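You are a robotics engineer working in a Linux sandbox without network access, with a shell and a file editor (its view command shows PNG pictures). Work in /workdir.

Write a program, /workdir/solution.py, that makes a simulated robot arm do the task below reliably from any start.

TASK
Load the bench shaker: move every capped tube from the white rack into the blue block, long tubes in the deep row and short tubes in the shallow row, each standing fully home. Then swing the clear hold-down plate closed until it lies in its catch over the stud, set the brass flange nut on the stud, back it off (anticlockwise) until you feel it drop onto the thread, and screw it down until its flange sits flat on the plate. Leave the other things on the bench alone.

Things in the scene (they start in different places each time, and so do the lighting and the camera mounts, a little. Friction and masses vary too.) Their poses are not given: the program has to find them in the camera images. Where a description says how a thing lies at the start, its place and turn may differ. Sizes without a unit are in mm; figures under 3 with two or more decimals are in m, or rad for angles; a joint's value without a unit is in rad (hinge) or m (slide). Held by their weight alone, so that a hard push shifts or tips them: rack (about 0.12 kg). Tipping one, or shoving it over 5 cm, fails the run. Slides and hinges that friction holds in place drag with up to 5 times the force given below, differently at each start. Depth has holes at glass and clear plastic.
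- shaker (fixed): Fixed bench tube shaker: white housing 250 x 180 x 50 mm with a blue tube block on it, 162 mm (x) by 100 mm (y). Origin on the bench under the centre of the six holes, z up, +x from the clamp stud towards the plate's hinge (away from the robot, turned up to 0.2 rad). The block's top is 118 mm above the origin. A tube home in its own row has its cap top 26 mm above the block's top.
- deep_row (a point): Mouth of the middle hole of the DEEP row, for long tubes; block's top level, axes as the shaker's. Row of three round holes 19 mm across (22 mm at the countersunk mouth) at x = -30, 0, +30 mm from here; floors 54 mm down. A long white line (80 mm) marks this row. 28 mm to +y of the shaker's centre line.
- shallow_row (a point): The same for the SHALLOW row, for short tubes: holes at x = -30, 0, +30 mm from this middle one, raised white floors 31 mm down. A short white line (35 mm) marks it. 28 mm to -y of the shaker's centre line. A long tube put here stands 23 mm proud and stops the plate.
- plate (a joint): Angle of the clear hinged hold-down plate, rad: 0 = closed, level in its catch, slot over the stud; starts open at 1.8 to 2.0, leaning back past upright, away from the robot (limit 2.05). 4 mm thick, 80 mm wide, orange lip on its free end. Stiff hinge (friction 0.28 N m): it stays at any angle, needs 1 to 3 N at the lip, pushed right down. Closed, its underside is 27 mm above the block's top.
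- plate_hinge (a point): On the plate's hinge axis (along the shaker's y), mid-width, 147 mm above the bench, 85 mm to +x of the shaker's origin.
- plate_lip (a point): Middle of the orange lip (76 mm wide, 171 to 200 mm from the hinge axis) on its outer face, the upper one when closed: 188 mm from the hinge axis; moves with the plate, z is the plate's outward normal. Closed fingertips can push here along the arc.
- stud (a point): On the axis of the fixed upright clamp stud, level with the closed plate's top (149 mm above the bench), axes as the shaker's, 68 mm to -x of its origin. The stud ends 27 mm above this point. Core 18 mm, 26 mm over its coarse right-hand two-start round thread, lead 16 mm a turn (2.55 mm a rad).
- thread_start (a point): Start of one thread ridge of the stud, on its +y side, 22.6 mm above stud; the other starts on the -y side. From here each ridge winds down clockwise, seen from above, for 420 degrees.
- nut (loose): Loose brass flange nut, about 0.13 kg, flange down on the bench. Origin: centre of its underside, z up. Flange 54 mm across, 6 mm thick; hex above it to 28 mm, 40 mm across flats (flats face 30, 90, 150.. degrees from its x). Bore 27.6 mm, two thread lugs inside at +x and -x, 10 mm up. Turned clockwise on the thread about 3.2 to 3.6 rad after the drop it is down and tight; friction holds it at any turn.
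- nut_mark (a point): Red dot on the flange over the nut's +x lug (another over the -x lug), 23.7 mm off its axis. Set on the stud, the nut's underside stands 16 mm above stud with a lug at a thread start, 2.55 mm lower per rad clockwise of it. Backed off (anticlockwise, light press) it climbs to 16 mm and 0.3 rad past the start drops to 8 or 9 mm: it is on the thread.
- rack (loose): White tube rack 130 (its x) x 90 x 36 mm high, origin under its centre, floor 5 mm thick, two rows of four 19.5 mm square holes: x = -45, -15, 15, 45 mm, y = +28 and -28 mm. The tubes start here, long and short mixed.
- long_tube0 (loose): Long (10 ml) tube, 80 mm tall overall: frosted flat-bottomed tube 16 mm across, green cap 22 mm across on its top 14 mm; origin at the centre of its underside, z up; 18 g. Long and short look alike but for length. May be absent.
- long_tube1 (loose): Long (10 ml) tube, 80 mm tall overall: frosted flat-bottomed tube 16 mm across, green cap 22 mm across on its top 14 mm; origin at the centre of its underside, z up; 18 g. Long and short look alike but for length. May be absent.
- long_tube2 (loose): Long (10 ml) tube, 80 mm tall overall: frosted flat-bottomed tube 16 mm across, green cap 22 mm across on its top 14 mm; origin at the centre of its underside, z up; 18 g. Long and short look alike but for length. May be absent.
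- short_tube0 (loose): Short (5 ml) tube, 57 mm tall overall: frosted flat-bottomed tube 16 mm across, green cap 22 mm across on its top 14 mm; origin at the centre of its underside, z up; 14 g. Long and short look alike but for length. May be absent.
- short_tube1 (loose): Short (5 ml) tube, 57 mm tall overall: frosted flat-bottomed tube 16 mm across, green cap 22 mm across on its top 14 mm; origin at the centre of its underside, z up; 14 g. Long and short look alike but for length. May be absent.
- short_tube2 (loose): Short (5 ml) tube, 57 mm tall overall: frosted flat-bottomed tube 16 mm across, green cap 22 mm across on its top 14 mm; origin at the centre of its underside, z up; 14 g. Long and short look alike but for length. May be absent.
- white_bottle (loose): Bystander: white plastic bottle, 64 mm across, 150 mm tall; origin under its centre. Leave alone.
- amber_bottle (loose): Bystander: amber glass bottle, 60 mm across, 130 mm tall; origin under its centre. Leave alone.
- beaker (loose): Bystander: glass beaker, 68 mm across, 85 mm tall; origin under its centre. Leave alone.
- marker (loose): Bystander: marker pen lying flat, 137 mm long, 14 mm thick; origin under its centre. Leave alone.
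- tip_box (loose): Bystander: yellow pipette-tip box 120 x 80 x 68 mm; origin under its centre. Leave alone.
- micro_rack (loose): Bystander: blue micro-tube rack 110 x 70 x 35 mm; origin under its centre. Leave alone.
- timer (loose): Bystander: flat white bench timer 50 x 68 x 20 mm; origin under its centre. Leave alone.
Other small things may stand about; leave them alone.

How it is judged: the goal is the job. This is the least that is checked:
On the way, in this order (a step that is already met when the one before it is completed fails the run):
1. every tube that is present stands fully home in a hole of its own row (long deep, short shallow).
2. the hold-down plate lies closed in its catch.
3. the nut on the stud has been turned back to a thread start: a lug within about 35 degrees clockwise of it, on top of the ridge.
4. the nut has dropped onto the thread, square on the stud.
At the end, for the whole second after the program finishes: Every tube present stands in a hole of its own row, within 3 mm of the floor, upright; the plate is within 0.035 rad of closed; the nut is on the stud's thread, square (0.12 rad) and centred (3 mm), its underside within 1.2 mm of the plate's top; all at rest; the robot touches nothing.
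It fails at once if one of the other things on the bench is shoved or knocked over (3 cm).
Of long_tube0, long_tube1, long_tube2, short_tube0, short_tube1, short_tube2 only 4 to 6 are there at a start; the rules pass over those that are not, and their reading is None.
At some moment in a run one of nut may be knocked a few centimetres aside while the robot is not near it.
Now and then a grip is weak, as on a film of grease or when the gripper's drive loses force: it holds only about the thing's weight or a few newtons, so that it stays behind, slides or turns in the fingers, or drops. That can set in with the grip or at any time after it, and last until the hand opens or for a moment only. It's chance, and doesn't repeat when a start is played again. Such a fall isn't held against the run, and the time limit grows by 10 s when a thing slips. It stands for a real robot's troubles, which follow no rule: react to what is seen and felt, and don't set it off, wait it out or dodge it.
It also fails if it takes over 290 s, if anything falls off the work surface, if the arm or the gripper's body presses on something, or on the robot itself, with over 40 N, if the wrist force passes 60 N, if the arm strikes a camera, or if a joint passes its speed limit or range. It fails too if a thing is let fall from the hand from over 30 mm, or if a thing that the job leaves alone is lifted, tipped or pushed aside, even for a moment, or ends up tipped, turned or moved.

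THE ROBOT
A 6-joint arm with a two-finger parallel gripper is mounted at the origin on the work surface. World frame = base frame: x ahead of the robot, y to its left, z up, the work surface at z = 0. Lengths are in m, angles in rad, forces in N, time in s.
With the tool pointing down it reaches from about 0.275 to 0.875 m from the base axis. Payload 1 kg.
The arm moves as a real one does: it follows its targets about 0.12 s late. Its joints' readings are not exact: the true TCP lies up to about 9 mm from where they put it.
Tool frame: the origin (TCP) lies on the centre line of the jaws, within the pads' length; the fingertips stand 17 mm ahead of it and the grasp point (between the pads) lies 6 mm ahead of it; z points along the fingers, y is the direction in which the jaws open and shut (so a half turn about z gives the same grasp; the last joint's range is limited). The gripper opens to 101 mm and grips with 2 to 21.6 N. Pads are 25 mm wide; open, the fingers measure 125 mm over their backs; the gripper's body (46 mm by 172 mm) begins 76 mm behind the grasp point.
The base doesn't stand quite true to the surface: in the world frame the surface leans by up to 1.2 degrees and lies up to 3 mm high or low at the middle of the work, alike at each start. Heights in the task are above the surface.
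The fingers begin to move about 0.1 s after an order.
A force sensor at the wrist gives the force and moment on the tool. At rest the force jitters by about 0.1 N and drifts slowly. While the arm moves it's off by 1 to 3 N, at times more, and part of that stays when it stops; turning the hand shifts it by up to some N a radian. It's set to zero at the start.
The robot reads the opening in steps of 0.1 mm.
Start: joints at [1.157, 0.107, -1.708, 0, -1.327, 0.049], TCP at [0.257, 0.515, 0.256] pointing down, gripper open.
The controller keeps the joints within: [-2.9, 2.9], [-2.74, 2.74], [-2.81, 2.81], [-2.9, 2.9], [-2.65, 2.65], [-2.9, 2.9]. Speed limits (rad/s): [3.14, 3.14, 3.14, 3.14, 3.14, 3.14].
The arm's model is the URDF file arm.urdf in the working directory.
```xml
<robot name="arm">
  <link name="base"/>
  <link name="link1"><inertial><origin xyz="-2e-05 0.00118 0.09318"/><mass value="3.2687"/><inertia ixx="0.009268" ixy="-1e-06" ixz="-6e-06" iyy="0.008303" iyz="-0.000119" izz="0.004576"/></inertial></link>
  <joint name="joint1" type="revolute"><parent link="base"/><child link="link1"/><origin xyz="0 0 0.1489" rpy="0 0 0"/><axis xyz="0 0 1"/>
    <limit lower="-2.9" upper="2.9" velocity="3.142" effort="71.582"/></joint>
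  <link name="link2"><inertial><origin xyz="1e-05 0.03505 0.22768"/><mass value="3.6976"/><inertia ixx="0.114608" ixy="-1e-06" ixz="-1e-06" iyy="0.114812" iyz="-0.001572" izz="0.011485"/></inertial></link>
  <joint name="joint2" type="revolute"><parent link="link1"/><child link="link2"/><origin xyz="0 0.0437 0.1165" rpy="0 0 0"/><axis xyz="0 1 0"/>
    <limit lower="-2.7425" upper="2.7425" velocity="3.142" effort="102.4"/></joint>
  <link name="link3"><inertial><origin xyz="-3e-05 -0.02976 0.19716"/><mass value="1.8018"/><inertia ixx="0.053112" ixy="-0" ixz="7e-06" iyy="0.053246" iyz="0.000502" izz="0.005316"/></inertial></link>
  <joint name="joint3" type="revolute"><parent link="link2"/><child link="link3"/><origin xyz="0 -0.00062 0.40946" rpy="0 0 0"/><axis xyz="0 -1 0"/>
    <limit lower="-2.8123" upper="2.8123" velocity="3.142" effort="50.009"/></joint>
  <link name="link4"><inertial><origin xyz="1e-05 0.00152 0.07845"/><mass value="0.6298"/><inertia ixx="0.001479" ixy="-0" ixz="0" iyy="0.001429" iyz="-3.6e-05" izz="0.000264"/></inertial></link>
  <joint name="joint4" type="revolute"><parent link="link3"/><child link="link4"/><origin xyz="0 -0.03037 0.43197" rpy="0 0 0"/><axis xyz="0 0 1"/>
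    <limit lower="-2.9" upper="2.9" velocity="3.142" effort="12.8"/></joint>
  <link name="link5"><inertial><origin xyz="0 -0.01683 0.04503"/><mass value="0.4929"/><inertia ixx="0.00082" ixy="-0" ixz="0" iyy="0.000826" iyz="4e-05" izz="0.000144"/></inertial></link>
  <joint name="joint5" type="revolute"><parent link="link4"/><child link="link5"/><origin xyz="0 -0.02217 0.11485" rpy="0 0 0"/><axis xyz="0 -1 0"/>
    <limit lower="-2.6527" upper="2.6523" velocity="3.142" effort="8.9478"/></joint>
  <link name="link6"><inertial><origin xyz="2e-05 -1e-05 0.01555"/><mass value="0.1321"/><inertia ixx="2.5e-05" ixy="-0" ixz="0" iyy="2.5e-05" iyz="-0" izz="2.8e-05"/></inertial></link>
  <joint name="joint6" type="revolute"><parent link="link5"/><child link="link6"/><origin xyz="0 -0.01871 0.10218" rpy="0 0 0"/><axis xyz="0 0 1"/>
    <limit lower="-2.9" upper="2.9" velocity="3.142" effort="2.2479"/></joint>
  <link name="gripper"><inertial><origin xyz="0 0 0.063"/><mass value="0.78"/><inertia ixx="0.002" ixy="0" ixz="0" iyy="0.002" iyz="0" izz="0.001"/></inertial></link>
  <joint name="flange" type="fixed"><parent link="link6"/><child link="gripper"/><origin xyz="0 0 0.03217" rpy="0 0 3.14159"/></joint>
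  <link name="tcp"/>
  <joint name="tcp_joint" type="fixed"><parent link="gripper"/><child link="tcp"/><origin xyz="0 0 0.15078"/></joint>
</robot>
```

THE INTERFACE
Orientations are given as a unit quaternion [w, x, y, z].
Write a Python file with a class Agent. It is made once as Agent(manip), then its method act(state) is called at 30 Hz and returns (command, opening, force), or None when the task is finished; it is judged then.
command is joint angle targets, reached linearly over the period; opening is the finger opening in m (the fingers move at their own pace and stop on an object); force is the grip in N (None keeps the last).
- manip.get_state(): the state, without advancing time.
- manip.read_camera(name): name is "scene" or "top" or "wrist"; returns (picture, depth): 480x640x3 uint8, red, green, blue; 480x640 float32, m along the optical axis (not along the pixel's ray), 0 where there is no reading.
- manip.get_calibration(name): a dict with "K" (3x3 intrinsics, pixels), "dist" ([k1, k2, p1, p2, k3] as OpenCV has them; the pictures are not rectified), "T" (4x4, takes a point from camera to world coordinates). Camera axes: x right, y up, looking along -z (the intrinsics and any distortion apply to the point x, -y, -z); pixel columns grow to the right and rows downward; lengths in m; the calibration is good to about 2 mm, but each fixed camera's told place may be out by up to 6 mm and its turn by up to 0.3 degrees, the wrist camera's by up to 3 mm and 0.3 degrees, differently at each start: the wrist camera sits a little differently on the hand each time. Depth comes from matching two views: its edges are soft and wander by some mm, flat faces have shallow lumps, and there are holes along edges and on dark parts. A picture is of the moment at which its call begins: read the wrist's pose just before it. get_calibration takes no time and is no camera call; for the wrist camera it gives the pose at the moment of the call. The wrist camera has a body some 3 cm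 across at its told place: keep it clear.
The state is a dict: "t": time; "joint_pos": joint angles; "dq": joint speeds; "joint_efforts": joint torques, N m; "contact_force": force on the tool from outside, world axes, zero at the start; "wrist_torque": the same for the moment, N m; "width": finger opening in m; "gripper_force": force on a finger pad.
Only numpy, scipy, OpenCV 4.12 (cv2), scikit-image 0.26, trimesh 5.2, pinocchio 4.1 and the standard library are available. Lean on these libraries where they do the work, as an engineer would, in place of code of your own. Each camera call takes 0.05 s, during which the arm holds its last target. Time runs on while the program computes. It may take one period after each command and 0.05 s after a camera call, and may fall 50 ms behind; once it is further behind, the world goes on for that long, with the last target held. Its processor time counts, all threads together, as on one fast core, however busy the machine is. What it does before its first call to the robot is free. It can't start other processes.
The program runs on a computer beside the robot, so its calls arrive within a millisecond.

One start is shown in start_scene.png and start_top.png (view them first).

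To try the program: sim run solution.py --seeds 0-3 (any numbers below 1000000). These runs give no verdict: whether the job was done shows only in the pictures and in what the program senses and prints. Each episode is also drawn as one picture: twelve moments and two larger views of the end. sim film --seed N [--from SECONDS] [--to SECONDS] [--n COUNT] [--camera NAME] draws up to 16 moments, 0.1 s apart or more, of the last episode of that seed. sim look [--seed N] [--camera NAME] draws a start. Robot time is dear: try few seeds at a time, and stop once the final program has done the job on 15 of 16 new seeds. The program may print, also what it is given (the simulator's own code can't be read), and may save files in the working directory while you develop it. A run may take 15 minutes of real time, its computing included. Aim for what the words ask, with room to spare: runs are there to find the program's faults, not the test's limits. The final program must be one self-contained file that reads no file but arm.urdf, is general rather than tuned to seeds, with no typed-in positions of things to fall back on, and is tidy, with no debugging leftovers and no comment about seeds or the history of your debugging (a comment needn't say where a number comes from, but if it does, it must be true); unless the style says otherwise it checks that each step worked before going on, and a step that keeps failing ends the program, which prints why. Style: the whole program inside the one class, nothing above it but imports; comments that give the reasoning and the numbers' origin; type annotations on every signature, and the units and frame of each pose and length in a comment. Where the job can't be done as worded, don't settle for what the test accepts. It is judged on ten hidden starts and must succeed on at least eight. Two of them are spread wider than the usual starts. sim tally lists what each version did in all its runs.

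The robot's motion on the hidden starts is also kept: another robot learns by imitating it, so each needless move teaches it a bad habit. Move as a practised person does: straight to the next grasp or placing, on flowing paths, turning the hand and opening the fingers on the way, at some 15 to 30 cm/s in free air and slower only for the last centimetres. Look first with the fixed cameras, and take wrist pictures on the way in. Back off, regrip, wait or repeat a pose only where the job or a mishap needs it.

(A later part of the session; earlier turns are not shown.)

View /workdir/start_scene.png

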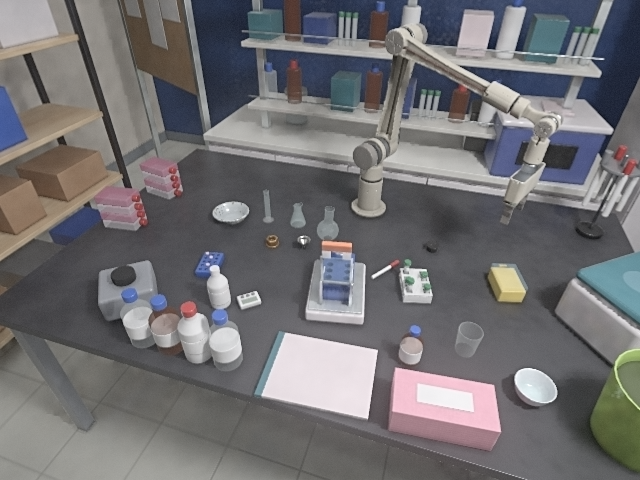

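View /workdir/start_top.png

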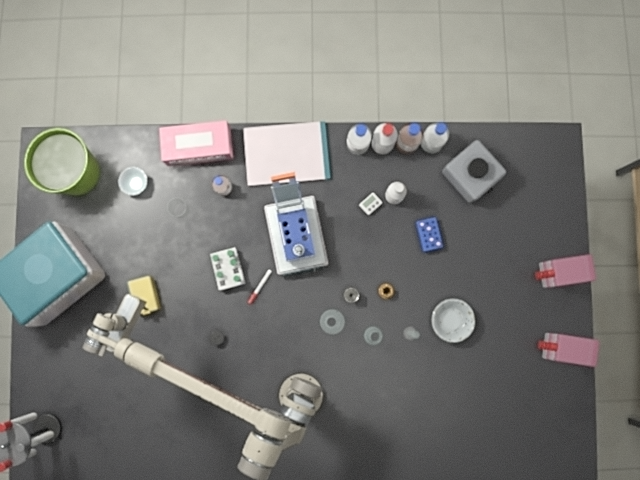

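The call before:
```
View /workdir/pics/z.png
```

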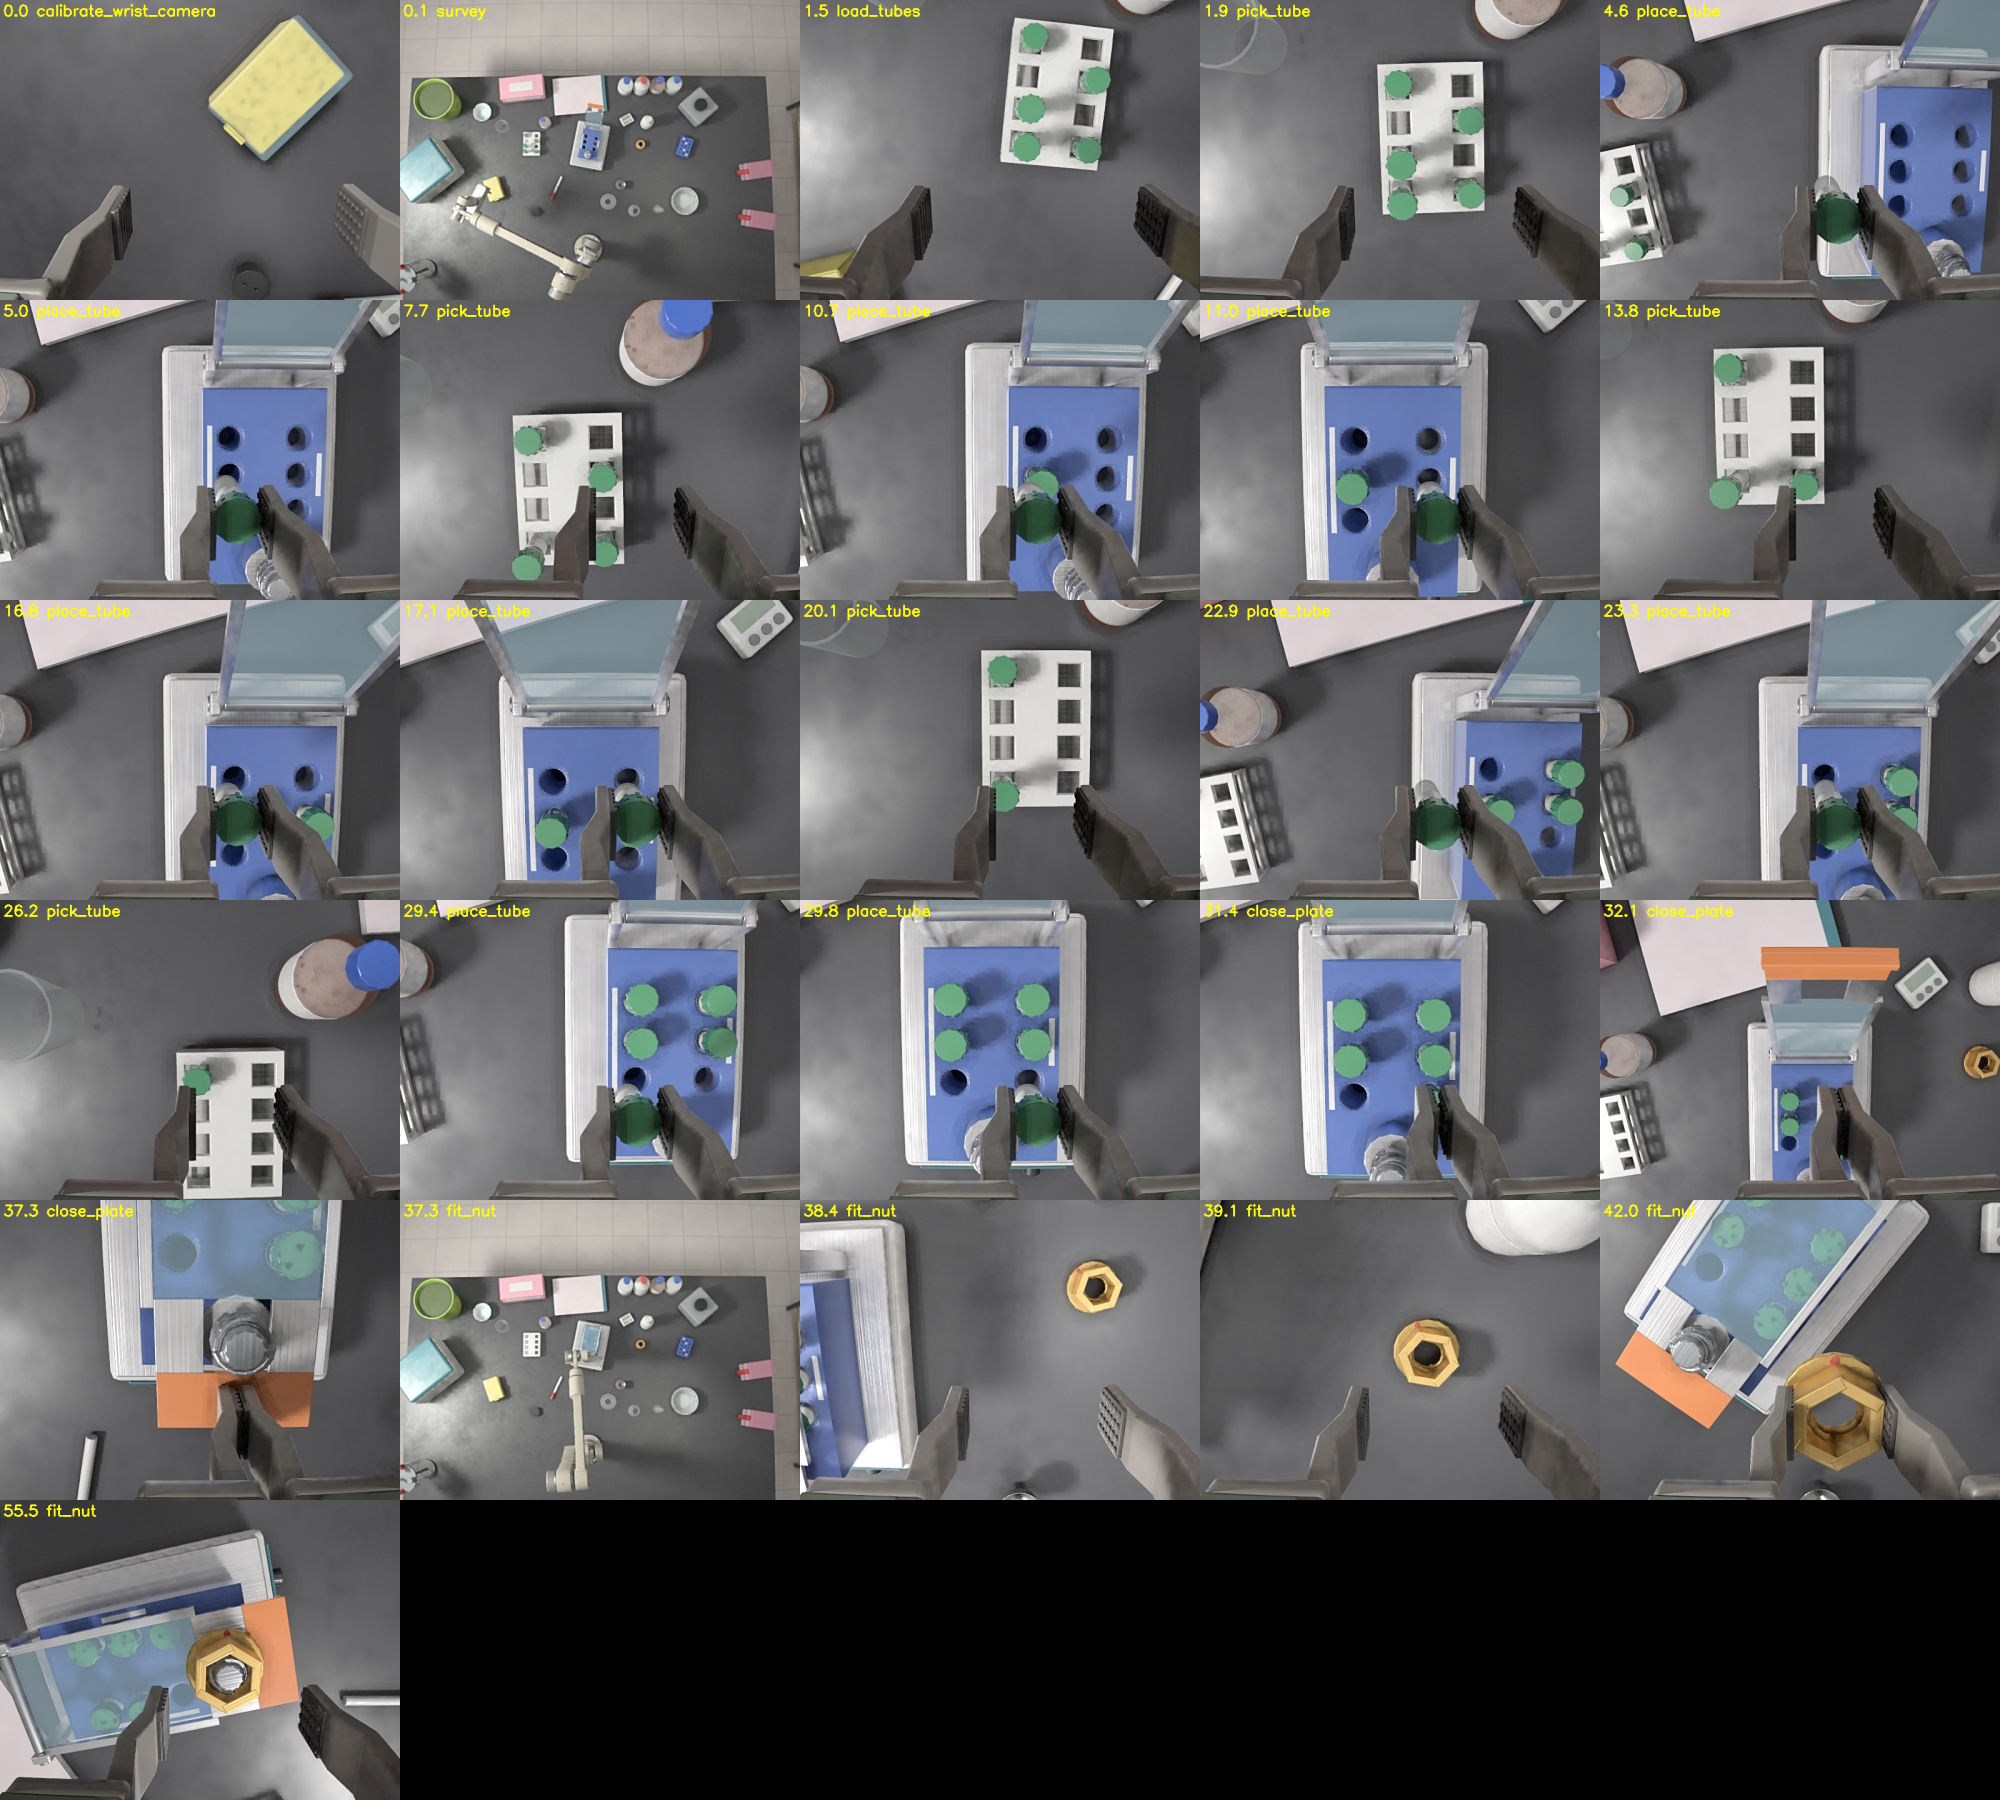

